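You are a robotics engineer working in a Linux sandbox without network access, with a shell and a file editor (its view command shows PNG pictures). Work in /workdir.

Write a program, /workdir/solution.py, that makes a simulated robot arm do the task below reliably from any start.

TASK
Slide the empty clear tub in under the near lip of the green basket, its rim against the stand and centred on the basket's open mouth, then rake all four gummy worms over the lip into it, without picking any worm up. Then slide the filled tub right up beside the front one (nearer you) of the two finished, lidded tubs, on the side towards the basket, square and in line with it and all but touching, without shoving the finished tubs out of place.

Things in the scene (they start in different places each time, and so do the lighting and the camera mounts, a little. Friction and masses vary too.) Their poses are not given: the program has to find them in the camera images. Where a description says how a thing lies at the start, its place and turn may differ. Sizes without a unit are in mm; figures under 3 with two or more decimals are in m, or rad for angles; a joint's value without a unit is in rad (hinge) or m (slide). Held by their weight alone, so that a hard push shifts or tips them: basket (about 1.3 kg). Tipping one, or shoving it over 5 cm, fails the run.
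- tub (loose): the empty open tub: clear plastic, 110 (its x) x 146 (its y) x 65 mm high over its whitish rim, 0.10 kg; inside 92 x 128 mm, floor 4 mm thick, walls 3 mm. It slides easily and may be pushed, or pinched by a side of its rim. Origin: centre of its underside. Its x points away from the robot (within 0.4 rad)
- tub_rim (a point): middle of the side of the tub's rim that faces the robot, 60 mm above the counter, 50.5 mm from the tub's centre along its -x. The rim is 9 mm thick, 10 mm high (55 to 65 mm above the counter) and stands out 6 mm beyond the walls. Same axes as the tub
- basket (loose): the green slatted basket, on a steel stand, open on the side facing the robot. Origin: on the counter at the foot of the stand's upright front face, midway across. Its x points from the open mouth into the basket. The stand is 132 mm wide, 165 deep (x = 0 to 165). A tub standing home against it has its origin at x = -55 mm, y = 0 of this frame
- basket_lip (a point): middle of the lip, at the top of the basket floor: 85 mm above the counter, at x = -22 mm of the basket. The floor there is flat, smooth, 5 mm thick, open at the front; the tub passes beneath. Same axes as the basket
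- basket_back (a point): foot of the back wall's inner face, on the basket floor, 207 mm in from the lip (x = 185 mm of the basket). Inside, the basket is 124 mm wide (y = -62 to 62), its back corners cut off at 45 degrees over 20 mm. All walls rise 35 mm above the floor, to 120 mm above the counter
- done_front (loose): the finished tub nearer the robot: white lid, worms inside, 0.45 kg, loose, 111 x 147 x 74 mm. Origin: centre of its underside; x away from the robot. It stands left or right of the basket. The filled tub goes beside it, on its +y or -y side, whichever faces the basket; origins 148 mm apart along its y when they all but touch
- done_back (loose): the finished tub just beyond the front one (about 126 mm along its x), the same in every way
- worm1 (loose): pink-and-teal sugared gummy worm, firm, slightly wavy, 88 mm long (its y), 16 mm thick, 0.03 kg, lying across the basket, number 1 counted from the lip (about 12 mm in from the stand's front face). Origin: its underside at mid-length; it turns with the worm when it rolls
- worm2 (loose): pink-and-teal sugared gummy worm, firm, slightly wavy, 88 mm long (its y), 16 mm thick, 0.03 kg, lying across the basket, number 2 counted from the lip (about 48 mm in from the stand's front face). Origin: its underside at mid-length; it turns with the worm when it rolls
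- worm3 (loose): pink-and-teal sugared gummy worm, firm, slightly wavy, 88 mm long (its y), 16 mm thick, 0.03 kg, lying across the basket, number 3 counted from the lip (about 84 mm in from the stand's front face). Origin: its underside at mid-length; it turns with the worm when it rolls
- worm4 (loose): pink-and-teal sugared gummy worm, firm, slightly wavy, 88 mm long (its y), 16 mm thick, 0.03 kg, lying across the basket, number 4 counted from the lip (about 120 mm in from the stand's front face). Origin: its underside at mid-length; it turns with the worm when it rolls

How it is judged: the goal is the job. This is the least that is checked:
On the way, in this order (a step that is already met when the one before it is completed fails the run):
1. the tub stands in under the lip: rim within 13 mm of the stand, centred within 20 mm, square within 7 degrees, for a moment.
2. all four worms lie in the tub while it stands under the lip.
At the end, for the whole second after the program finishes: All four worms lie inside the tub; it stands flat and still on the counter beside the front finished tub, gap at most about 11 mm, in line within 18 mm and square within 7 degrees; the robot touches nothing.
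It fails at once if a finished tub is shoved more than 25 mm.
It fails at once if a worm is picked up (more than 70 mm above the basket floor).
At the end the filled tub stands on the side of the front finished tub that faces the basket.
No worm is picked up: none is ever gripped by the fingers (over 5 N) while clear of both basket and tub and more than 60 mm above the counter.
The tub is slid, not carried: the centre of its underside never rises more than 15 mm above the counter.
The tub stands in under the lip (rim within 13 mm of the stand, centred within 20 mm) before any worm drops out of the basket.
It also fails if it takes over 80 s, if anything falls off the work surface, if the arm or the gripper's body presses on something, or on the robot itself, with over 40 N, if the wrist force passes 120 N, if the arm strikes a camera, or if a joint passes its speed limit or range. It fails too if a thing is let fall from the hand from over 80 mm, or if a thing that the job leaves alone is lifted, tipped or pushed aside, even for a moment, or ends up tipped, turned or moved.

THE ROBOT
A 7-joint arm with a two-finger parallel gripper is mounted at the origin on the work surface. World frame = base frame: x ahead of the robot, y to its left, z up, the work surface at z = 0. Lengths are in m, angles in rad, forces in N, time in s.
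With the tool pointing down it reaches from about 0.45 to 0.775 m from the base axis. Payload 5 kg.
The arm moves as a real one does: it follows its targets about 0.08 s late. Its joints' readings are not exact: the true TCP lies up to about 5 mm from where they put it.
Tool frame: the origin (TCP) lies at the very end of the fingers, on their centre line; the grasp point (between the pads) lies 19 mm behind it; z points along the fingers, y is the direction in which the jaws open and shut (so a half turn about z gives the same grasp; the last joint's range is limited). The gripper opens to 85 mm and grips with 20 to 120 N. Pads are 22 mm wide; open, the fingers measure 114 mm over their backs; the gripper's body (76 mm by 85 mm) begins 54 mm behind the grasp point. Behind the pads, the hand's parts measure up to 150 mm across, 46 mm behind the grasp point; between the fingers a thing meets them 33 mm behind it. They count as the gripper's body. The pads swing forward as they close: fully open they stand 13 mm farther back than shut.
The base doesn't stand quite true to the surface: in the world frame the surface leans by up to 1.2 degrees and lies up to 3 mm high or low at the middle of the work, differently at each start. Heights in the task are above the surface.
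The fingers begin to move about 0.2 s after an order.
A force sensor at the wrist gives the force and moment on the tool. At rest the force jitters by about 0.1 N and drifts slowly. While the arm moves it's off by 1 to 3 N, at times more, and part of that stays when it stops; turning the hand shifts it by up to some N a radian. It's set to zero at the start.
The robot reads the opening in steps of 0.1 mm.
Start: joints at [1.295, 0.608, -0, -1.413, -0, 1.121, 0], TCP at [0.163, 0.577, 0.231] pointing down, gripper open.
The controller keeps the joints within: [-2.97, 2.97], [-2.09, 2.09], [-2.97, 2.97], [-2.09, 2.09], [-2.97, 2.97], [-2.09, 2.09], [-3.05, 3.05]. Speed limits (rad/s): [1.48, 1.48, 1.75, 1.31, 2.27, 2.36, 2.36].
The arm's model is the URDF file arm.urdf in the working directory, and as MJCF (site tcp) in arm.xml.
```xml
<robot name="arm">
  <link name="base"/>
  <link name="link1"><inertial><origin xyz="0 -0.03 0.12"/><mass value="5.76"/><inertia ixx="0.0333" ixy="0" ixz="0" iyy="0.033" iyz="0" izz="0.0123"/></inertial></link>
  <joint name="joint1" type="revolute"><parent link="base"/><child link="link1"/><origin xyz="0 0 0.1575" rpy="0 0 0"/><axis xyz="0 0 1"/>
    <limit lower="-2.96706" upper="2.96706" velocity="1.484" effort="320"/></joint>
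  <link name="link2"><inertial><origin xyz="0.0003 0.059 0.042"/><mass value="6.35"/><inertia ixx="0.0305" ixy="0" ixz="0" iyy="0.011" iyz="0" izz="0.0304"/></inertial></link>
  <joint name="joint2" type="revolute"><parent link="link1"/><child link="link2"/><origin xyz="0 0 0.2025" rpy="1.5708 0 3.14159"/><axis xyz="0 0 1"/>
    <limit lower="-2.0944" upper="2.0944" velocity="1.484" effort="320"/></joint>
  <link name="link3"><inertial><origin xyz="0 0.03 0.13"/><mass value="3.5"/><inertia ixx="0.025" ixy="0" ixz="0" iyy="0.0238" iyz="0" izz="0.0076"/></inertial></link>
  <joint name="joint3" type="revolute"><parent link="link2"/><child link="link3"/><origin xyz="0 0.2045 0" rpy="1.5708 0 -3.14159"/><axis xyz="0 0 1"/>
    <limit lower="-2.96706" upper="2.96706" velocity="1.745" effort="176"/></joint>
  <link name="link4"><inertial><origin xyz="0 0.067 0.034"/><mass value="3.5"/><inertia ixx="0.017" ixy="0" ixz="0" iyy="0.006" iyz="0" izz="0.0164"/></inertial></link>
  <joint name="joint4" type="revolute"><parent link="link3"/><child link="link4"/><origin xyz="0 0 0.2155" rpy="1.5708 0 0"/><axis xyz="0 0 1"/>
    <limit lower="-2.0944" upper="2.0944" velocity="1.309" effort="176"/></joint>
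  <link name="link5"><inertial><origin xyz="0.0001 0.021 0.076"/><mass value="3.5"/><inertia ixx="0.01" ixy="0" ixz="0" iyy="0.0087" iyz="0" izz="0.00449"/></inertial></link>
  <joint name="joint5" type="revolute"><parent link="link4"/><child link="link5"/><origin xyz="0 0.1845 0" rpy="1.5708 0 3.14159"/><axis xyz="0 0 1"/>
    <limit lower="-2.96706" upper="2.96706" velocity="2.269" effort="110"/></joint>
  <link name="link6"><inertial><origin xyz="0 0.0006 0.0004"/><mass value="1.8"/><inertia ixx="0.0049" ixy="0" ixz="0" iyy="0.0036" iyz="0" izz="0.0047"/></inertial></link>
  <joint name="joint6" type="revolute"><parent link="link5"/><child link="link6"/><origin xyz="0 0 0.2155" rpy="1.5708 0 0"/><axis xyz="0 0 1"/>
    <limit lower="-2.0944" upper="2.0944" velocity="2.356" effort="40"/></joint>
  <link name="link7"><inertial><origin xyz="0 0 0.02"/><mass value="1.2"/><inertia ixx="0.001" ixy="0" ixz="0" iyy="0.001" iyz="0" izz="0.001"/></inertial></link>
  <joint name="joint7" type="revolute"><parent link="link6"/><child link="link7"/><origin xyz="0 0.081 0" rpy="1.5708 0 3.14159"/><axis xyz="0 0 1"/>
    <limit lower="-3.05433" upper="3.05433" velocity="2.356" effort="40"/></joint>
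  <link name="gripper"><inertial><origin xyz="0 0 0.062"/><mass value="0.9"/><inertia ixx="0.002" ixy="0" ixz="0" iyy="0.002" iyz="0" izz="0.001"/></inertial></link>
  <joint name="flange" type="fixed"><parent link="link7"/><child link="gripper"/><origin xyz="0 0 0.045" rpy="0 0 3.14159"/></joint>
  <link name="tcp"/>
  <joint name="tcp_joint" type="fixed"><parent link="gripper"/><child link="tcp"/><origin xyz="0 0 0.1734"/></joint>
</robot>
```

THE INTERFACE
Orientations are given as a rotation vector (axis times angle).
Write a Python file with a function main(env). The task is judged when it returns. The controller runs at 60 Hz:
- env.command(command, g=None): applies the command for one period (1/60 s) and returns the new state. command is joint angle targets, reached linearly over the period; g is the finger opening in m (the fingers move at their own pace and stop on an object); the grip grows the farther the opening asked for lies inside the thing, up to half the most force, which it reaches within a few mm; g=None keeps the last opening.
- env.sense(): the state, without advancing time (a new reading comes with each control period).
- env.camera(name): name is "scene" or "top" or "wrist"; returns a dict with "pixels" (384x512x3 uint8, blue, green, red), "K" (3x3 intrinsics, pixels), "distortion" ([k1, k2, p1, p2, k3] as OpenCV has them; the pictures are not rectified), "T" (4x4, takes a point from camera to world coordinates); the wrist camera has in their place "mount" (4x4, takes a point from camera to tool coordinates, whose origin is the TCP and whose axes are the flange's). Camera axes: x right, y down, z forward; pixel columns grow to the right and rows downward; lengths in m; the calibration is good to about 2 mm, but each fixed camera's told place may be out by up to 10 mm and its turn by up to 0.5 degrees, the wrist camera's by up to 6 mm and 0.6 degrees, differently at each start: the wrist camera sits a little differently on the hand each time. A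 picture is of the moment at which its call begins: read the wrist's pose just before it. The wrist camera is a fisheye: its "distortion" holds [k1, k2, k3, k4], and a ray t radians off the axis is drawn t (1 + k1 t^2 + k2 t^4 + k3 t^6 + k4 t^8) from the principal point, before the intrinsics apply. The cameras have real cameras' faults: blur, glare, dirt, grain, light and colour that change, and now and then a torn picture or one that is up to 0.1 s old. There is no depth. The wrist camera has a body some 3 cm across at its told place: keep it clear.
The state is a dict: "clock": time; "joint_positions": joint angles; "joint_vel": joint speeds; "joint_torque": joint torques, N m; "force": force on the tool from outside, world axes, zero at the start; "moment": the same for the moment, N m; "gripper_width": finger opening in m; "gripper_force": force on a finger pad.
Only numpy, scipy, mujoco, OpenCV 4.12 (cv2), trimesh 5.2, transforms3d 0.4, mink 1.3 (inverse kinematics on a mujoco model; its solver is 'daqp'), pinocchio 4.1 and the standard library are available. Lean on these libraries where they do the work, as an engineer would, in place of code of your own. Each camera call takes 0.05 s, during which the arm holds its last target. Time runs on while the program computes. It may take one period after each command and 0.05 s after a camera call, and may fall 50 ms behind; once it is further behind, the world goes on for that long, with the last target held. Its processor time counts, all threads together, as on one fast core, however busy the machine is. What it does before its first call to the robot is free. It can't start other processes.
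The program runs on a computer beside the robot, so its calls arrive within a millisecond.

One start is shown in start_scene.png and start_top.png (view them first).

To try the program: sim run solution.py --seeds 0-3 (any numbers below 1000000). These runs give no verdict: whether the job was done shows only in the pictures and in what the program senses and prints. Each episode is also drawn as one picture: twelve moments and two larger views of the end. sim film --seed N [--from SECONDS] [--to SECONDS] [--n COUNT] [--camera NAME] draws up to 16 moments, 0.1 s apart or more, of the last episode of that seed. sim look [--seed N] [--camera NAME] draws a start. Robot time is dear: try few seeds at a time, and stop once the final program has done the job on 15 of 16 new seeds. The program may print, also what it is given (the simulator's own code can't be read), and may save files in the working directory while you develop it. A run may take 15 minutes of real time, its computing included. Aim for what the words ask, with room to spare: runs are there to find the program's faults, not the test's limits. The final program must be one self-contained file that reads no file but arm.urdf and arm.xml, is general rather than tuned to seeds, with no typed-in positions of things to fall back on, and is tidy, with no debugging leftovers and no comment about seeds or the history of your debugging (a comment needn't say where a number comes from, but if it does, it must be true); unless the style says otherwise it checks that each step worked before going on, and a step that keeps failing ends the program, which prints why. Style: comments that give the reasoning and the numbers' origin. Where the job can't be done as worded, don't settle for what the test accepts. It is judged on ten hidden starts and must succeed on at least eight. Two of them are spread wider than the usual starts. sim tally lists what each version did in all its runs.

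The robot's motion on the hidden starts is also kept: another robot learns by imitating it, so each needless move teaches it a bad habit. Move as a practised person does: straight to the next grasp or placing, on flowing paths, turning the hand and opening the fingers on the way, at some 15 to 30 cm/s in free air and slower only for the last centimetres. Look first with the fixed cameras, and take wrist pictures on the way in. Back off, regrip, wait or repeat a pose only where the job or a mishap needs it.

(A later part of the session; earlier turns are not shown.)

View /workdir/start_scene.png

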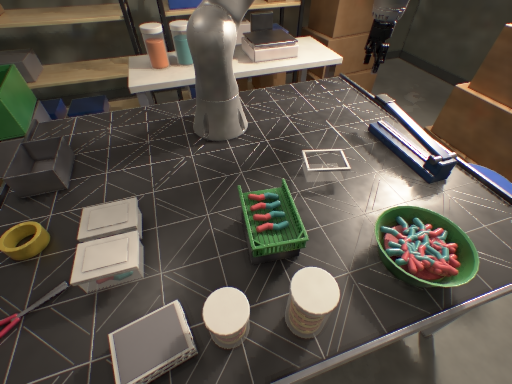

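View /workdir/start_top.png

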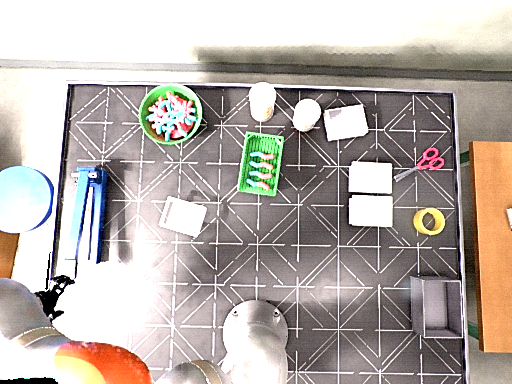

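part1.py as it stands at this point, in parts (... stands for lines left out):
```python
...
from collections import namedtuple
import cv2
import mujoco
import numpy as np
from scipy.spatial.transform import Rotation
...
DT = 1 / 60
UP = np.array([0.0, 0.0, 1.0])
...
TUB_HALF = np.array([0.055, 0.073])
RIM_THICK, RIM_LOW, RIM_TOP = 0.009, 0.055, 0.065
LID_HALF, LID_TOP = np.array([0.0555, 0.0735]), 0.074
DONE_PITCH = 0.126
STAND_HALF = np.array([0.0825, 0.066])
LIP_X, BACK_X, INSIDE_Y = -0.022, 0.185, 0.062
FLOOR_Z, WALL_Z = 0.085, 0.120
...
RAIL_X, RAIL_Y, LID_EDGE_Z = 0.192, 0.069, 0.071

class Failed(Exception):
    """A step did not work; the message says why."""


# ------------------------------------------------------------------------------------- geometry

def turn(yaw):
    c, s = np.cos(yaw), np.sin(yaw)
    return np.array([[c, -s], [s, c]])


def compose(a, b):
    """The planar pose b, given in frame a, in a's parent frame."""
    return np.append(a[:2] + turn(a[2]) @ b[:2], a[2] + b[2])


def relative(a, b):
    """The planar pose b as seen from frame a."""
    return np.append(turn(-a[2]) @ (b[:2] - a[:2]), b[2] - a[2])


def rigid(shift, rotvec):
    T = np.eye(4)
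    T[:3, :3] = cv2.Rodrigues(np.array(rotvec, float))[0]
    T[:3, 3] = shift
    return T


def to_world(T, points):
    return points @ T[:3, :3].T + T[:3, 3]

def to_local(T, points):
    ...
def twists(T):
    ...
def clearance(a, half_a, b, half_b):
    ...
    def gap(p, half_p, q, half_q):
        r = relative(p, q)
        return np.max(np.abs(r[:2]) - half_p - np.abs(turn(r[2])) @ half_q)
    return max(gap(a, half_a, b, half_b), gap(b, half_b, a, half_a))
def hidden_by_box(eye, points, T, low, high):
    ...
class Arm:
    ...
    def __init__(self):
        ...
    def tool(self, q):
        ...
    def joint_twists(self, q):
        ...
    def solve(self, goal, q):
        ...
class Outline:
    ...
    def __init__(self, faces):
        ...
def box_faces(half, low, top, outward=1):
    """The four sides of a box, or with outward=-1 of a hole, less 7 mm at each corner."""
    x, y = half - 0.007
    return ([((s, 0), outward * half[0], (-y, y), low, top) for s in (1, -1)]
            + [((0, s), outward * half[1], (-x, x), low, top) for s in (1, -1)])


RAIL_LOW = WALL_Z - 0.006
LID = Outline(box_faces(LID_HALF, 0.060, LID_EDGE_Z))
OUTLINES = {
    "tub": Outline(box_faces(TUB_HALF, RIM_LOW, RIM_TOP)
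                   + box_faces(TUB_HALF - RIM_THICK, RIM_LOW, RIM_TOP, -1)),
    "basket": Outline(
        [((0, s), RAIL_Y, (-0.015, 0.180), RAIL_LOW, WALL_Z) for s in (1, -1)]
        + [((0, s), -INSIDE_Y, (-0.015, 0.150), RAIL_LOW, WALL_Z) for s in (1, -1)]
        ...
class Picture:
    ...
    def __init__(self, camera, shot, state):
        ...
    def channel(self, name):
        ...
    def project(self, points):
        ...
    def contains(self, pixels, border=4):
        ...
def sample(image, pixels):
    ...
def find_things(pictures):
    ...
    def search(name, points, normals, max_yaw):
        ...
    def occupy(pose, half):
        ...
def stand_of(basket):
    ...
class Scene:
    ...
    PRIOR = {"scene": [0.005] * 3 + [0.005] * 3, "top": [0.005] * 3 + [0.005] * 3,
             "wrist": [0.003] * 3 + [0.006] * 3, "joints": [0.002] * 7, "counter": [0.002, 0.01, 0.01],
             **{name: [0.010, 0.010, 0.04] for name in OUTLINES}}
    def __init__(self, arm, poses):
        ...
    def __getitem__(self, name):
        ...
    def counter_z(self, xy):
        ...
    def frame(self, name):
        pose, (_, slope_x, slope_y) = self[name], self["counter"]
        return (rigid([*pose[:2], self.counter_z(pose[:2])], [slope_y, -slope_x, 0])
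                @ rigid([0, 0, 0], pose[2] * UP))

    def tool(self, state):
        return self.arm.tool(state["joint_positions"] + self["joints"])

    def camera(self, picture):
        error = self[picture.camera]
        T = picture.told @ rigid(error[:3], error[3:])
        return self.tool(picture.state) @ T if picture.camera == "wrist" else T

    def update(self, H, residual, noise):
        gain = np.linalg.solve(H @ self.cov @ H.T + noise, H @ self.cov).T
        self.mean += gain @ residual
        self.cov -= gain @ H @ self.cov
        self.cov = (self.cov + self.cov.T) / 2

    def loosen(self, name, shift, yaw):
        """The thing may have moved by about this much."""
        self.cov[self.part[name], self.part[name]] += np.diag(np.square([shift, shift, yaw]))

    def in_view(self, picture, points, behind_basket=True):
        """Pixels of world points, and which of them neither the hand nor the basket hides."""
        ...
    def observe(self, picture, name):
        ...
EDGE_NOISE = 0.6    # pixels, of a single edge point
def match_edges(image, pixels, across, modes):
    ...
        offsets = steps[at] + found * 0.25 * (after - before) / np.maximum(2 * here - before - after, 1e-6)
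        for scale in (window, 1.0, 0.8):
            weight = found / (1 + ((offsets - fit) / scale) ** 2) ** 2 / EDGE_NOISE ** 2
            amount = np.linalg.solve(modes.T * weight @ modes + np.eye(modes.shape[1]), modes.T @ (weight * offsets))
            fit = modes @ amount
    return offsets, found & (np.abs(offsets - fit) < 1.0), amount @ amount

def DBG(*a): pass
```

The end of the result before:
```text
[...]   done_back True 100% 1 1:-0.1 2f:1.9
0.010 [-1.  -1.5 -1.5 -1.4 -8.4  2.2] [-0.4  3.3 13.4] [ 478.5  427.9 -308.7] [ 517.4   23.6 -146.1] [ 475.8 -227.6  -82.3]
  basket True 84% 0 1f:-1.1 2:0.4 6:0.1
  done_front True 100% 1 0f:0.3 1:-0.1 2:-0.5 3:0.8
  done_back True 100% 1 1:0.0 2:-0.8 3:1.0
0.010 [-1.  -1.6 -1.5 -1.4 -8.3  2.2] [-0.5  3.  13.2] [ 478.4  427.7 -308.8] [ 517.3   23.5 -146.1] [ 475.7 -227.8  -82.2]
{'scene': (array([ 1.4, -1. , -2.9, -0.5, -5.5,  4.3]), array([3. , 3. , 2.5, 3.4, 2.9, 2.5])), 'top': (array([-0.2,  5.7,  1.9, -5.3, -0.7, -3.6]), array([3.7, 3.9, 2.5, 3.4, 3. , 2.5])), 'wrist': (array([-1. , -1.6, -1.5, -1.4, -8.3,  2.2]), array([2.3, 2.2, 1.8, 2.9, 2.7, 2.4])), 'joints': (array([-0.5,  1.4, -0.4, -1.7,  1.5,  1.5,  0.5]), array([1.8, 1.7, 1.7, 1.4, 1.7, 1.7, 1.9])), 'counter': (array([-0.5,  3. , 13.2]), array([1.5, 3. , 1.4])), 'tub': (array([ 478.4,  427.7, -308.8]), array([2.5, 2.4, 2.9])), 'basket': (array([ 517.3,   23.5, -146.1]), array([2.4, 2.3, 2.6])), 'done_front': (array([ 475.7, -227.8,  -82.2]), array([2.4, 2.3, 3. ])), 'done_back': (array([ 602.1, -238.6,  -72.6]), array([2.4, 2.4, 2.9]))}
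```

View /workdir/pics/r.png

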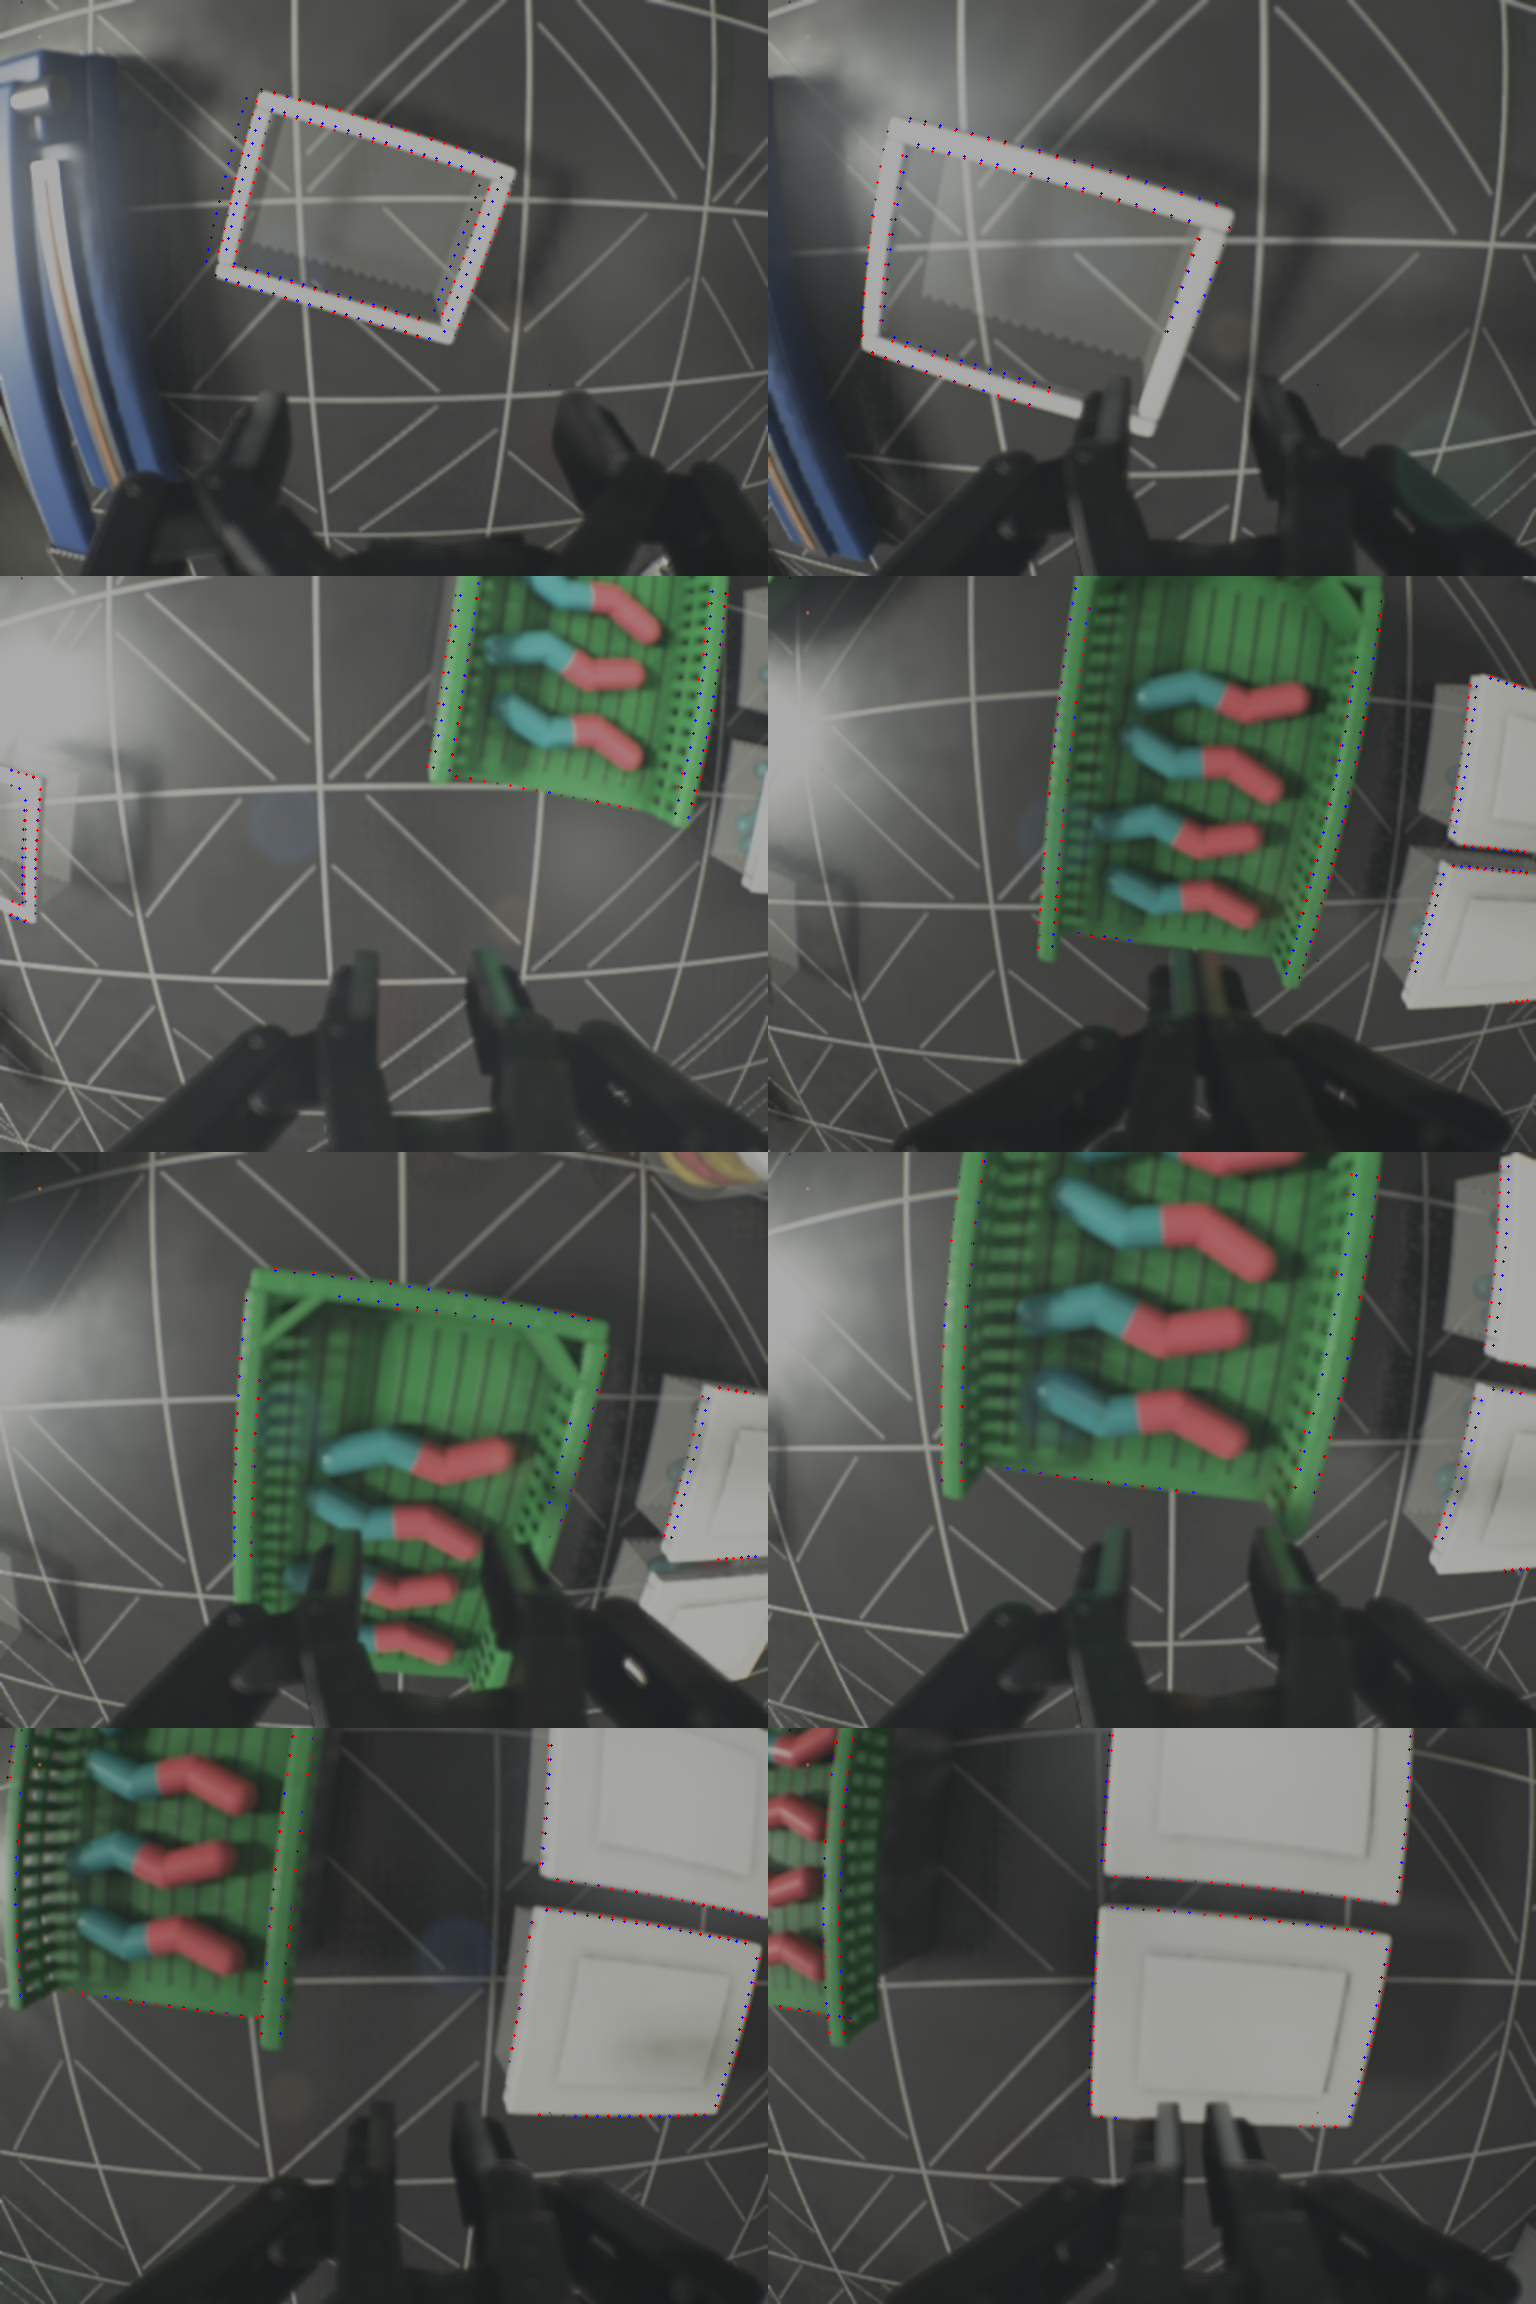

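```bash
cd /workdir; python - <<'E'
s=open('part1.py').read()
s=s.replace("LID = Outline(box_faces(LID_HALF, 0.060, LID_EDGE_Z))","LID = Outline(box_faces(LID_HALF, RIM_LOW, LID_EDGE_Z))")
s=s.replace("\ndef DBG(*a): pass\n","")
a=s.index("def turn(yaw)");b=s.index("def rigid(")
s=s[:a]+'''def turn(yaw):
    c, s = np.cos(yaw), np.sin(yaw)
    return np.array([[c, -s], [s, c]])


def compose(a, b):
    """The planar pose b, given in frame a, in a's parent frame. Arrays of poses broadcast."""
    (ax, ay, ayaw), (bx, by, byaw) = np.moveaxis(a, -1, 0), np.moveaxis(b, -1, 0)
    c, s = np.cos(ayaw), np.sin(ayaw)
    return np.stack([ax + c * bx - s * by, ay + s * bx + c * by, ayaw + byaw], -1)


def relative(a, b):
    """The planar pose b as seen from frame a. Arrays of poses broadcast."""
    x, y, yaw = np.moveaxis(b - a, -1, 0)
    c, s = np.cos(a[..., 2]), np.sin(a[..., 2])
    return np.stack([c * x + s * y, c * y - s * x, yaw], -1)


'''+s[b:]
s=s.replace('''        r = relative(p, q)
        return np.max(np.abs(r[:2]) - half_p - np.abs(turn(r[2])) @ half_q)
    return max(gap(a, half_a, b, half_b), gap(b, half_b, a, half_a))''','''        x, y, yaw = np.moveaxis(np.abs(relative(p, q)), -1, 0)
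        c, s = np.cos(yaw), np.sin(yaw)
        return np.maximum(x - half_p[0] - c * half_q[0] - s * half_q[1],
                          y - half_p[1] - s * half_q[0] - c * half_q[1])
    return np.maximum(gap(a, half_a, b, half_b), gap(b, half_b, a, half_a))''')
s=s.replace('''    def loosen(self''','''    def jacobian(self, function):
        """Value and numerical Jacobian of a function that reads the filter's state."""
        value, columns = np.array(function()), []
        for i in range(len(self.mean)):
            self.mean[i] += 1e-6
            columns.append((function() - value) / 1e-6)
            self.mean[i] -= 1e-6
        return value, np.array(columns).T

    def constrain(self, function, sigma):
        """A contact says that the function's values are zero, to within sigma."""
        value, H = self.jacobian(function)
        self.update(H, -value, np.diag(np.square(sigma)))

    def displace(self, name, function):
        """The thing has been moved to the pose that the function gives."""
        F = np.eye(len(self.mean))
        self.mean[self.part[name]], F[self.part[name]] = self.jacobian(function)
        self.cov = F @ self.cov @ F.T

    def loosen(self''')
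s=s.replace('''    def camera(self, picture):''','''    def hand(self, state):
        """The hand's planar pose. Its yaw comes from the jaws' axis, which leaning leaves level."""
        T = self.tool(state)
        return np.array([T[0, 3], T[1, 3], np.arctan2(T[0, 1], -T[1, 1])])

    def camera(self, picture):''')
open('part1.py','w').write(s)
E
cat > part2.py <<'E'


WORM_THICK = 0.016
WORM_CELL = 0.002


def find_worms(scene, picture, name, low, high, z):
    """Worm-coloured cells (x, y) of the rectangle low..high, at height z in a thing's frame."""
    grid = np.stack(np.meshgrid(*map(np.arange, low, high, [WORM_CELL] * 2), [z], indexing="ij"), -1)[:, :, 0]
    pixels, seen = scene.in_view(picture, to_world(scene.frame(name), grid.reshape(-1, 3)))
    b, g, r = cv2.split(sample(picture.bgr, pixels.reshape(*grid.shape[:2], 2)))
    pink = (r > g + 25) & (r > b + 15)
    teal = (g > r + 25) & (b - r > 0.7 * (g - r))      # the basket's green has little blue in it
    mask = np.uint8((pink | teal) & seen.reshape(pink.shape))
    # Specks under 6 mm across are grain or colour fringes.
    cells = grid[cv2.morphologyEx(mask, cv2.MORPH_OPEN, np.ones((3, 3)), borderValue=0) > 0, :2]
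    DBG('worms', picture, name, cv2.merge([b, g, r]), mask, cells)
    return cells


# ------------------------------------------------------------------------------------- planning

HOME = np.array([-TUB_HALF[0], 0, 0])       # the docked tub, in the basket's frame
RIM_Y = TUB_HALF[1] - RIM_THICK / 2
PAD_HALF = 0.011
PINCH_Z = RIM_LOW - 0.008                   # the fingertips: the whole rim lies on the pads
FINGER_THICK = (0.114 - 0.085) / 2
# From arm.xml: the shoulder's height, the way from the wrist's centre to the TCP, and the way from
# shoulder to wrist with the elbow 0.03 rad short of its limit.
SHOULDER_Z, HAND_LENGTH, MIN_REACH = 0.36, 0.2994, 0.4225

# A pinch on the tub's +y or -y side (1 or -1), at x along that side, with the hand's lean.
Grip = namedtuple("Grip", "side x lean")


def hand_on(tub, grip):
    return compose(tub, np.stack(np.broadcast_arrays(grip.x, grip.side * RIM_Y, 0.0), -1))


def within_reach(hand, z, lean):
    """Whether the wrist is far enough from the shoulder. Leaning the hand carries it outward."""
    out = HAND_LENGTH * np.sin(lean)
    x, y = hand[..., 0] + out * np.cos(hand[..., 2]), hand[..., 1] + out * np.sin(hand[..., 2])
    return x ** 2 + y ** 2 + (z + HAND_LENGTH * np.cos(lean) - SHOULDER_Z) ** 2 > MIN_REACH ** 2


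def hand_to_basket(tub, grip, basket):
    """Gap between the pinching hand and the basket's walls. The hand's body is 76 mm thick, up to
    150 mm across and begins 73 mm behind the TCP, which is just about at the walls' top."""
    ahead = 0.038 / np.cos(grip.lean) + (WALL_Z - PINCH_Z) * np.tan(grip.lean)
    middle = compose(basket, np.array([(LIP_X + RAIL_X) / 2, 0, 0]))
    return clearance(hand_on(tub, grip), (ahead, 0.075), middle, ((RAIL_X - LIP_X) / 2, RAIL_Y))


def tub_to_things(scene, tub):
    return np.minimum.reduce([clearance(tub, TUB_HALF, stand_of(scene["basket"]), STAND_HALF),
                              clearance(tub, TUB_HALF, scene["done_front"], LID_HALF),
                              clearance(tub, TUB_HALF, scene["done_back"], LID_HALF)])


def way_round(scene, start, end, side):
    """No via pose if the tub can slide straight, or else the one that best trades length for room."""
    def room(tub):
        return np.minimum(tub_to_things(scene, tub), hand_to_basket(tub, Grip(side, -0.012, 0), scene["basket"]))

    wanted = min(0.018, room(start), room(end)) - 0.001
    if room(np.linspace(start, end, 40)).min() >= wanted:
        return []
    low, high = np.minimum(start, end), np.maximum(start, end)
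    vias = np.stack(np.meshgrid(np.linspace(low[0] - 0.06, high[0], 14), np.linspace(low[1], high[1], 18),
                                [(start[2] + end[2]) / 2, end[2]]), -1).reshape(-1, 3)
    least = room(np.concatenate([np.linspace(start, vias, 20), np.linspace(vias, end, 20)])).min(0)
    length = sum(np.linalg.norm((vias - pose)[:, :2], axis=1) for pose in (start, end))
    return [vias[np.argmin(length + 20 * np.maximum(wanted - least, 0))]]


def plan_grips(scene, corners, side):
    """Split the tub's path into stages of (grip, corners to pass): as few as can be, usually one.

    Near the base the hand must lean or pinch farther forward; at the basket it may do only a little
    of either. Each stage takes the grip that gets farthest, and of those the most upright and central.
    """
    legs = [np.linspace(a, b, 20)[1:] for a, b in zip(corners, corners[1:])]
    path = np.vstack([corners[0], *legs])
    corner_at = range(0, len(path), len(legs[0]))
    for spare in (0.006, 0.003, 0.0):       # room to the tub's long walls and to the basket
        limit = TUB_HALF[0] - RIM_THICK - PAD_HALF - max(spare, 0.003)
        x, lean = (a.reshape(-1, 1) for a in np.meshgrid(np.linspace(-limit, limit, 13), np.arange(0, 0.5, 0.02)))
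        grips = Grip(side, x, lean)
        room = hand_to_basket(path, grips, scene["basket"])
        # Leaning over 0.32 rad brings the wrist camera, 85 mm ahead of the body, down near the walls.
        fits = within_reach(hand_on(path, grips), PINCH_Z, lean) & (room > spare + 0.085 * (lean > 0.32))
        awkward = (lean + 2 * np.abs(x))[:, 0] + 10 * np.maximum(0.012 - room.min(1), 0)
        stages, here = [], 0
        while len(stages) < 3:
            run = np.cumprod(fits[:, here:], axis=1).sum(1)
            best = np.lexsort((awkward, -run))[0]
            if run[best] < 2:
                break
            there = here + run[best] - 1
            stages.append((Grip(side, x[best, 0], lean[best, 0]),
                           [path[i] for i in corner_at if here < i < there] + [path[there]]))
            if there == len(path) - 1:
                return stages
            here = there
    raise Failed("the tub's path lies too close to the base for the arm to reach")


# --------------------------------------------------------------------------------------- moving

FREE_SPEED, SLIDE_SPEED, RAKE_SPEED, NEAR_SPEED, FINE_SPEED = 0.27, 0.20, 0.11, 0.10, 0.025
TURN_SPEED = 1.1        # rad/s, about half of what the wrist's joints can do
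BLEND = 0.4             # s, over which each start, stop and corner is rounded

# A straight piece of a path: the hand's pose at its end, the speed, and optionally things to do on
# the way, as {share of the piece covered: function}.
Leg = namedtuple("Leg", "pose speed events", defaults=[{}])


class Robot:
    """Flowing moves of the hand. self.pose is the commanded pose as the joints' readings put it."""

    def __init__(self, env, arm, scene):
        self.env, self.arm, self.scene = env, arm, scene
        self.state = env.sense()
        self.q = np.array(self.state["joint_positions"])
        self.opening = None
        self.slope = np.zeros(2)        # the counter's, as far as the hand has taken it up
        self.force = np.array(self.state["force"])
        self.pose = self.pose_of(arm.tool(self.q))

    @staticmethod
    def pose_of(T):
        return np.array([*T[:3, 3], np.arctan2(T[0, 1], -T[1, 1]), -np.arcsin(T[2, 0])])

    def step(self):
        x, y, z, yaw, lean = self.pose
        goal = rigid([x, y, z], [self.slope[1], -self.slope[0], 0])
        goal[:3, :3] = goal[:3, :3] @ Rotation.from_euler("ZYX", [yaw, lean, np.pi]).as_matrix()
        self.q = self.arm.solve(goal, self.q)
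        if np.any(np.abs(self.q) > self.arm.model.jnt_range[:, 1] - 0.006):
            raise Failed("the path leaves the joints' range")
        self.state = self.env.command(self.q, self.opening)
        self.force += 0.4 * (self.state["force"] - self.force)

    def wait(self, seconds):
        for _ in range(round(seconds / DT)):
            self.step()

    def open_to(self, width):
        self.opening = width

    def move(self, plan, stop=None, press=None):
        """Follow plan()'s legs with rounded corners. Returns whether stop(leg's index) cut it short.

        plan is asked again after each event, and the path drifts over to the new answer. With press,
        the hand keeps to the counter's slope and yields so as to feel that upward force.
        """
        def targets():
            poses = np.array([leg.pose for leg in plan()])
            read = self.arm.tool(self.state["joint_positions"])
            poses[:, :4] -= (self.pose_of(self.scene.tool(self.state)) - self.pose_of(read))[:4]
            return np.vstack([start, poses])

        start, legs = self.pose.copy(), plan()
        wanted = targets()
        spans = [max(np.linalg.norm(d[:3]) / leg.speed, abs(d[3]) / TURN_SPEED, 2 * abs(d[4]) / TURN_SPEED, DT)
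                 for d, leg in zip(np.diff(wanted, axis=0), legs)]
        times = np.append(0, np.cumsum(spans))
        events = sorted(((times[i] + share * spans[i] + BLEND / 2, action) for i, leg in enumerate(legs)
                         for share, action in leg.events.items()), key=lambda event: event[0])
        # The polyline, run at constant speeds, is averaged over a Hann window in time.
        lags, window = np.linspace(0, BLEND, 25), np.hanning(25) / np.hanning(25).sum()
        corners, halfway, t = wanted.copy(), wanted.copy(), 0.0
        while t < times[-1] + BLEND or np.abs(corners - wanted)[-1, :2].max() > 0.0003:
            t += DT
            while events and events[0][0] <= t:
                events.pop(0)[1]()
                wanted = targets()
            halfway += 0.2 * (wanted - halfway)
            corners += 0.2 * (halfway - corners)
            pose = np.array([np.interp(t - lags, times, column) @ window for column in corners.T])
            if press is None:
                self.slope += 0.05 * (self.scene["counter"][1:] - self.slope)
            else:
                rise = self.scene["counter"][1:] @ (pose - self.pose)[:2]
                pose[2] = self.pose[2] + rise + YIELD * np.clip(self.force[2] - press, -4, 20) * DT
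            self.pose = pose
            self.step()
            if stop and stop(min(np.searchsorted(times[1:], t - BLEND / 2), len(legs) - 1)):
                # The arm lags, so the target is taken back to where the arm has got.
                self.pose[:3] = self.arm.tool(self.state["joint_positions"])[:3, 3]
                self.step()
                return True
        return False


YIELD = 0.0004      # m/s per N


# -------------------------------------------------------------------------------------- the job

PINCH_OPEN, RELEASE_OPEN, RAKE_OPEN = 0.036, 0.022, 0.040
PINCH_SHUT = RIM_THICK - 0.005
OVER_TUBS, OVER_WORMS = LID_TOP + 0.022, WALL_Z + 0.018     # heights at which the fingertips travel
PARK_GAP = 0.0025       # all but touching, with room for what the cameras leave uncertain
BUMP = 12.0             # N: well beyond the force sensor's error in motion
WORM_CELLS = 40         # an eighth of a worm's 88 x 16 mm
TRIES = 3


class Job:
    def __init__(self, env):
        self.env, arm = env, Arm()
        pictures = [self.steady_picture(camera) for camera in ("scene", "top")]
        self.scene = Scene(arm, find_things(pictures))
        matched = [[self.scene.observe(picture, name) for name in THINGS] for picture in pictures]
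        for name, ok in zip(THINGS, np.any(matched, 0)):
            if not ok:
                raise Failed(f"the outline of {name} fits neither fixed camera's picture")
        self.robot = Robot(env, arm, self.scene)
        # The side of the front finished tub that faces the basket: 1 for its +y, -1 for its -y.
        self.side = np.sign(relative(self.scene["done_front"], stand_of(self.scene["basket"]))[1])
        self.grip = None            # set while the fingers are astride the rim
        self.held_at = None         # while they pinch it: the state that the tub's estimate belongs to
        self.free_force = None      # the force reading just before they shut

    # Looking

    def steady_picture(self, camera):
        """The median of three shots, which drops a torn one and some of the grain."""
        shots = [self.env.camera(camera) for _ in range(3)]
        pixels = np.median([shot["pixels"] for shot in shots], 0)
        return Picture(camera, {**shots[0], "pixels": pixels}, self.env.sense())

    def look(self, camera="wrist"):
        """Take a picture and refine the scene with it; picture.matched names what it showed."""
        state = self.env.sense()
        picture = Picture(camera, self.env.camera(camera), state)
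        self.carry_tub(state)
        picture.matched = {name for name in THINGS if self.scene.observe(picture, name)}
        return picture

    def carry_tub(self, state):
        """Move a pinched tub's estimate along with the hand, allowing for a little slip."""
        scene, before = self.scene, self.held_at
        if before is not None:
            scene.displace("tub", lambda: compose(scene.hand(state), relative(scene.hand(before), scene["tub"])))
            scene.loosen("tub", 0.0005, 0.006)
            self.held_at = state

    def worms_in_basket(self, picture):
        return find_worms(self.scene, picture, "basket", (LIP_X, -INSIDE_Y), (BACK_X, INSIDE_Y),
                          FLOOR_Z + WORM_THICK / 2)

    # Handling the tub

    def hand_pose(self, planar, height, lean=None):
        """The hand at a height over the counter; unless told, it leans only as far as it must."""
        z = height + self.scene.counter_z(planar[:2])
        if lean is None:
            leans = np.arange(0, 0.6, 0.01)
            lean = leans[np.argmax(within_reach(planar, z, leans))]
        return np.array([*planar[:2], z, planar[2], lean])

    def at_tub(self, tub, grip, height=PINCH_Z):
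        return self.hand_pose(hand_on(tub, grip), height, grip.lean)

    def at_basket(self, x, y, height, lean=None):
        return self.hand_pose(compose(self.scene["basket"], np.array([x, y, 0])), height, lean)

    def above_here(self, height):
        return self.hand_pose(self.scene.hand(self.robot.state), height, self.robot.pose[4])

    def bump_guard(self):
        rest = self.robot.force.copy()
        return lambda leg: np.linalg.norm(self.robot.force - rest) > BUMP

    def pinch(self, grip, opening, hover):
        """Come down astride the rim by way of the height hover, looking on the way, and shut on it."""
        robot, scene = self.robot, self.scene
        for _ in range(TRIES):
            if self.grip is not None and self.grip.side == grip.side:
                bumped = robot.move(lambda: [Leg(self.at_tub(scene["tub"], grip), NEAR_SPEED)], self.bump_guard())
            else:
                rise = self.way_up(OVER_TUBS)
                bumped = robot.move(lambda: rise + [
                    Leg(self.at_tub(scene["tub"], grip, hover), FREE_SPEED,
                        {0: lambda: robot.open_to(opening), 0.7: self.look}),
                    Leg(self.at_tub(scene["tub"], grip, RIM_TOP + 0.012), SLIDE_SPEED, {0.3: self.look}),
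                    Leg(self.at_tub(scene["tub"], grip), NEAR_SPEED)], self.bump_guard())
            self.grip = grip
            if not bumped and self.shut():
                return
            print("missed the rim; looking again")
            self.release()
            self.grip = None
            scene.loosen("tub", 0.008, 0.06)
            rise = self.way_up(OVER_WORMS)
            robot.move(lambda: rise)
            self.look()
        raise Failed("the fingers do not get hold of the tub's rim")

    def way_up(self, height):
        """A leg straight up to the height, or none if the hand is about there already."""
        pose = self.above_here(height)
        return [Leg(pose, SLIDE_SPEED)] if pose[2] > self.robot.pose[2] + 0.015 else []

    def shut(self):
        """Shut the fingers. Returns whether they hold something as thick as the rim."""
        robot, scene = self.robot, self.scene
        robot.open_to(PINCH_SHUT)
        robot.wait(0.1)
        self.free_force = robot.force.copy()
        self.look()     # costs no time: the fingers only start 0.2 s after the order
        widths = []
        while len(widths) < 60:
            robot.step()
            widths.append(robot.state["gripper_width"])
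            if len(widths) > 4 and np.ptp(widths[-4:]) < 0.0003 and robot.state["gripper_force"] > 5:
                break
        DBG('shut', len(widths), widths[-1], robot.state["gripper_force"])
        if abs(widths[-1] - RIM_THICK) > 0.003 or robot.state["gripper_force"] < 5:
            return False
        # The pads have drawn the rim into their middle and squared it.
        scene.loosen("tub", 0.004, 0.03)
        scene.constrain(lambda: relative(scene.hand(robot.state), hand_on(scene["tub"], self.grip))[1:], [0.0007, 0.01])
        self.held_at = robot.state
        self.look()
        return True

    def release(self):
        self.carry_tub(self.robot.state)
        self.held_at = None
        self.robot.open_to(RELEASE_OPEN)
        for _ in range(60):
            self.robot.step()
            if self.robot.state["gripper_width"] > RELEASE_OPEN - 0.008:
                self.scene.loosen("tub", 0.001, 0.01)
                return
        raise Failed("the fingers do not open")

    def slide(self, stages, ending, opening, hover, stop=None):
        """Slide the tub through plan_grips' stages and keep hold of it at the end.

        ending() gives the path's last two poses by the latest estimates; the piece between them is
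        taken slowly, with both cameras that can see the tub beside its goal.
        """
        def legs(grip, corners, last):
            if not last:
                return [Leg(self.at_tub(tub, grip), SLIDE_SPEED) for tub in corners]
            *way, goal = (corners[:-2] + ending())[-len(corners):]
            return ([Leg(self.at_tub(tub, grip), SLIDE_SPEED) for tub in way]
                    + [Leg(self.at_tub(goal, grip), FINE_SPEED, {0.25: self.look, 0.4: lambda: self.look("scene")})])

        for index, (grip, corners) in enumerate(stages):
            last = index == len(stages) - 1
            DBG('stage', grip, corners)
            if self.held_at is None:
                self.pinch(grip, opening, hover)
            bumped = self.robot.move(lambda: legs(grip, corners, last),
                                     lambda leg: np.linalg.norm((self.robot.force - self.free_force)[:2]) > BUMP,
                                     press=self.free_force[2] + 1.0)
            DBG('bumped', bumped)
            if not last:
                if bumped:
                    raise Failed("the tub ran into something on its way")
                self.release()

    def settle(self, ending, tolerance, what):
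        """Check that the held tub stands at its goal, touch it up if not, and let go."""
        for _ in range(TRIES):
            self.look()
            error = relative(ending()[-1], self.scene["tub"])
            DBG('settle', error)
            if np.all(np.abs(error) < tolerance):
                return self.release()
            self.slide([(self.grip, ending()[-1:])], ending, None, None)
        raise Failed(f"the tub does not come to stand {what}: it is out by {np.round(error, 3)}")

    # The three steps

    def dock(self):
        scene = self.scene

        def ending():
            return [compose(scene["basket"], HOME - [back, 0, 0]) for back in (0.018, 0.0)]

        # Pull the tub by the side that leads, for whatever stands beyond the other side is unknown.
        # Push it only if that leaves no room for the hand at the basket or for a finger at the end.
        tub, home = scene["tub"], ending()[-1]
        side = np.sign(relative(tub, home)[1])
        finger = compose(home, np.array([-0.02, side * RIM_Y, 0]))
        finger_half = (0.025, RELEASE_OPEN / 2 + FINGER_THICK)
        if (hand_to_basket(tub, Grip(side, -0.012, 0), scene["basket"]) < 0.012
                or min(clearance(finger, finger_half, scene[name], LID_HALF) for name in ("done_front", "done_back")) < 0.003):
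            side = -side
        corners = [tub] + way_round(scene, tub, ending()[0], side) + ending()
        self.slide(plan_grips(scene, corners, side), ending, PINCH_OPEN, 0.15)
        self.settle(ending, [0.004, 0.005, 0.04], "under the lip")

    def rake(self):
        robot, scene = self.robot, self.scene
        worms = self.worms
        for _ in range(TRIES + 1):
            self.stroke(worms)
            scene.loosen("tub", 0.002, 0.02)
            scene.loosen("basket", 0.0005, 0.003)
            robot.wait(0.1)
            pictures = [self.look("scene"), self.look()]
            worms = max((self.worms_in_basket(picture) for picture in pictures), key=len)
            if len(worms) < WORM_CELLS:
                return
        raise Failed("worms stay in the basket")

    def stroke(self, worms):
        robot, scene = self.robot, self.scene
        low, high = worms.min(0), worms.max(0)
        opening = np.clip(high[1] - low[1] - 0.04, 0, RAKE_OPEN)
        play = INSIDE_Y - opening / 2 - FINGER_THICK - 0.004
        y = np.clip((low[1] + high[1]) / 2, -play, play)
        corner = max(abs(y) + opening / 2 + FINGER_THICK - (INSIDE_Y - 0.02), 0)
        x = min(high[0] + PAD_HALF + 0.014, (high[0] + BACK_X - corner) / 2, BACK_X - corner - PAD_HALF - 0.003)
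        end = LIP_X - 0.006
        lean = self.at_basket(end, y, FLOOR_Z)[4]
        rise = self.way_up(OVER_WORMS)
        rest = robot.force.copy()

        def touch(leg):
            return robot.force[2] - rest[2] > (3.5 if leg == len(rise) + 2 else BUMP)

        touched = robot.move(lambda: rise + [
            Leg(self.at_basket(x, y, OVER_WORMS, lean), FREE_SPEED,
                {0: lambda: robot.open_to(opening), 0.01: self.look, 0.9: self.look}),
            Leg(self.at_basket(x, y, FLOOR_Z + 0.007, lean), 0.15),
            Leg(self.at_basket(x, y, FLOOR_Z - 0.012, lean), 0.02)], touch)

        def over_floor():
            return [to_local(scene.frame("basket"), scene.tool(robot.state)[:3, 3])[2] + 0.0015 - FLOOR_Z]

        DBG('touch', touched, over_floor(), x, y, opening, high)
        if not touched or over_floor()[0] > 0.01:
            raise Failed("the fingers do not find the basket's floor behind the worms")
        scene.constrain(over_floor, [0.0005])
        if robot.move(lambda: [Leg(self.at_basket(x - 0.002, y, FLOOR_Z + 0.001, lean), RAKE_SPEED),
                               Leg(self.at_basket(end, y, FLOOR_Z + 0.001, lean), RAKE_SPEED)],
                      lambda leg: np.linalg.norm((robot.force - rest)[:2]) > BUMP):
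            print("the rake jammed")

    def berth(self, gap=PARK_GAP):
        return compose(self.scene["done_front"], np.array([0, self.side * (LID_HALF[1] + TUB_HALF[1] + gap), 0]))

    def park(self):
        scene = self.scene
        gaps = np.arange(0.006, 0.021, 0.002)
        run_in = gaps[np.argmax([tub_to_things(scene, self.berth(gap)) + 0.2 * gap for gap in gaps])]

        def ending():
            return [self.berth(run_in), self.berth()]

        tub = scene["tub"]
        out = compose(tub, np.array([-0.012, 0, 0]))
        corners = [tub, out] + way_round(scene, out, ending()[0], self.side) + ending()
        self.slide(plan_grips(scene, corners, self.side), ending, 0.028, OVER_TUBS)
        self.settle(ending, [0.005, 0.0025, 0.03], "beside the finished tub")
        rise = self.way_up(0.15)
        self.robot.move(lambda: rise)
        self.look()
        DBG('final', relative(self.berth(0), scene["tub"]))


def main(env):
    try:
        job = Job(env)
        job.dock()
        job.rake()
        job.park()
    except Failed as failure:
        print("Stopped:", failure)
E
python - <<'E'
s=open('/workdir/part2.py').read()
s=s.replace("TRIES = 3\n","TRIES = 3\nTHINGS = (\"basket\", \"done_front\", \"done_back\", \"tub\")\n")
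s=s.replace("        self.robot = Robot(env, arm, self.scene)\n","        self.worms = max((self.worms_in_basket(picture) for picture in pictures), key=len)\n        self.robot = Robot(env, arm, self.scene)\n")
open('/workdir/part2.py','w').write(s)
E
cat > tail.py <<'E'

import pickle as _pk, time as _tm
np.set_printoptions(precision=4,suppress=True,linewidth=200)
_L={'cmd':[],'pics':[],'worms':[]}; _E=[None]; _J=[None]
def DBG(k,*a):
    t=_E[0].t
    if k=='obs':
        sc,p,name,px,ac,off,good,sur,ok=a[:9]; _J[0]=sc
        _L['pics'][-1]['obs'].append((p.camera,name,px,px+ac*off[:,None],good,sur,ok,sc.mean.copy()))
        if not ok and len(good)>25: print('%.2f'%t,'nomatch',p.camera,name,good.sum(),len(good),int(sur))
    elif k=='worms': _L['worms'].append((t,a[0].camera,a[2],a[3])); print('%.2f'%t,'worms',a[0].camera,a[1],len(a[4]))
    elif k=='stage': print('%.2f'%t,'stage',np.array(a[0]),len(a[1]))
    elif k!='find': print('%.2f'%t,k,*[np.round(np.array(v,float),4) for v in a])
class _W:
    def __init__(s,e): s.e=e; s.t=0
    def sense(s): return s.e.sense()
    def command(s,q,g=None):
        st=s.e.command(q,g); s.t=st['clock']; _L['cmd'].append((q.copy(),g,st)); return st
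    def camera(s,n):
        st=s.e.sense(); c=s.e.camera(n); _L['pics'].append({'name':n,'shot':c,'state':st,'obs':[]}); return c
_main=main
def main(env):
    w=_E[0]=_W(env)
    try: _main(w)
    finally:
        key=int(abs(_L['pics'][0]['shot']['T'][0][3])*1e8); print('KEY',key)
        _L['mean']=_J[0].mean; _L['cov']=_J[0].cov; _L['middle']=_J[0].middle
        _pk.dump(_L,open(f'/workdir/data/r_{key}.pkl','wb'))
E
cat > go.sh <<'E'
cat part1.py part2.py tail.py > dev.py
sim run dev.py --seeds $1 > out.txt; grep -v KEY out.txt | sed 's/(forces smoothed.*limit)//'
awk '/^seed [0-9]*:/{s=$2;sub(":","",s)} /KEY/{print "mv data/r_"$2".pkl data/run"s".pkl"}' out.txt | sh
E
time sh go.sh 1
```

```text
seed 1: ran (18.07 s, 0.27 s of it while the program computed)
  peaks : {'wrist_N': 13.95, 'joint_speed': 0.77}
  printed:
    0.00 worms scene basket 1548
    0.00 worms top basket 895
    0.00 stage [-1.     -0.0193  0.    ] 2
    3.43 shut 19.0 0.0075 59.8106
    6.63 bumped 0.0
    6.63 settle [-0.001  -0.0003  0.0037]
    9.35 touch 1.0 [0.001] 0.159 0.002 0.04 [0.134 0.044]
    11.57 worms scene basket 0
    11.57 worms wrist basket 0
    11.57 stage [ 1.     -0.0193  0.    ] 3
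    13.27 shut 15.0 0.0075 58.6844
    15.48 bumped 0.0
    15.48 settle [-0.0007  0.0004 -0.0029]
    16.72 final [ 0.001   0.0026 -0.0043]
seed 1 drawn, picture: /workdir/pics/film_50_1.png
1 run

real	0m38.859s
user	0m0.034s
sys	0m0.022s
```

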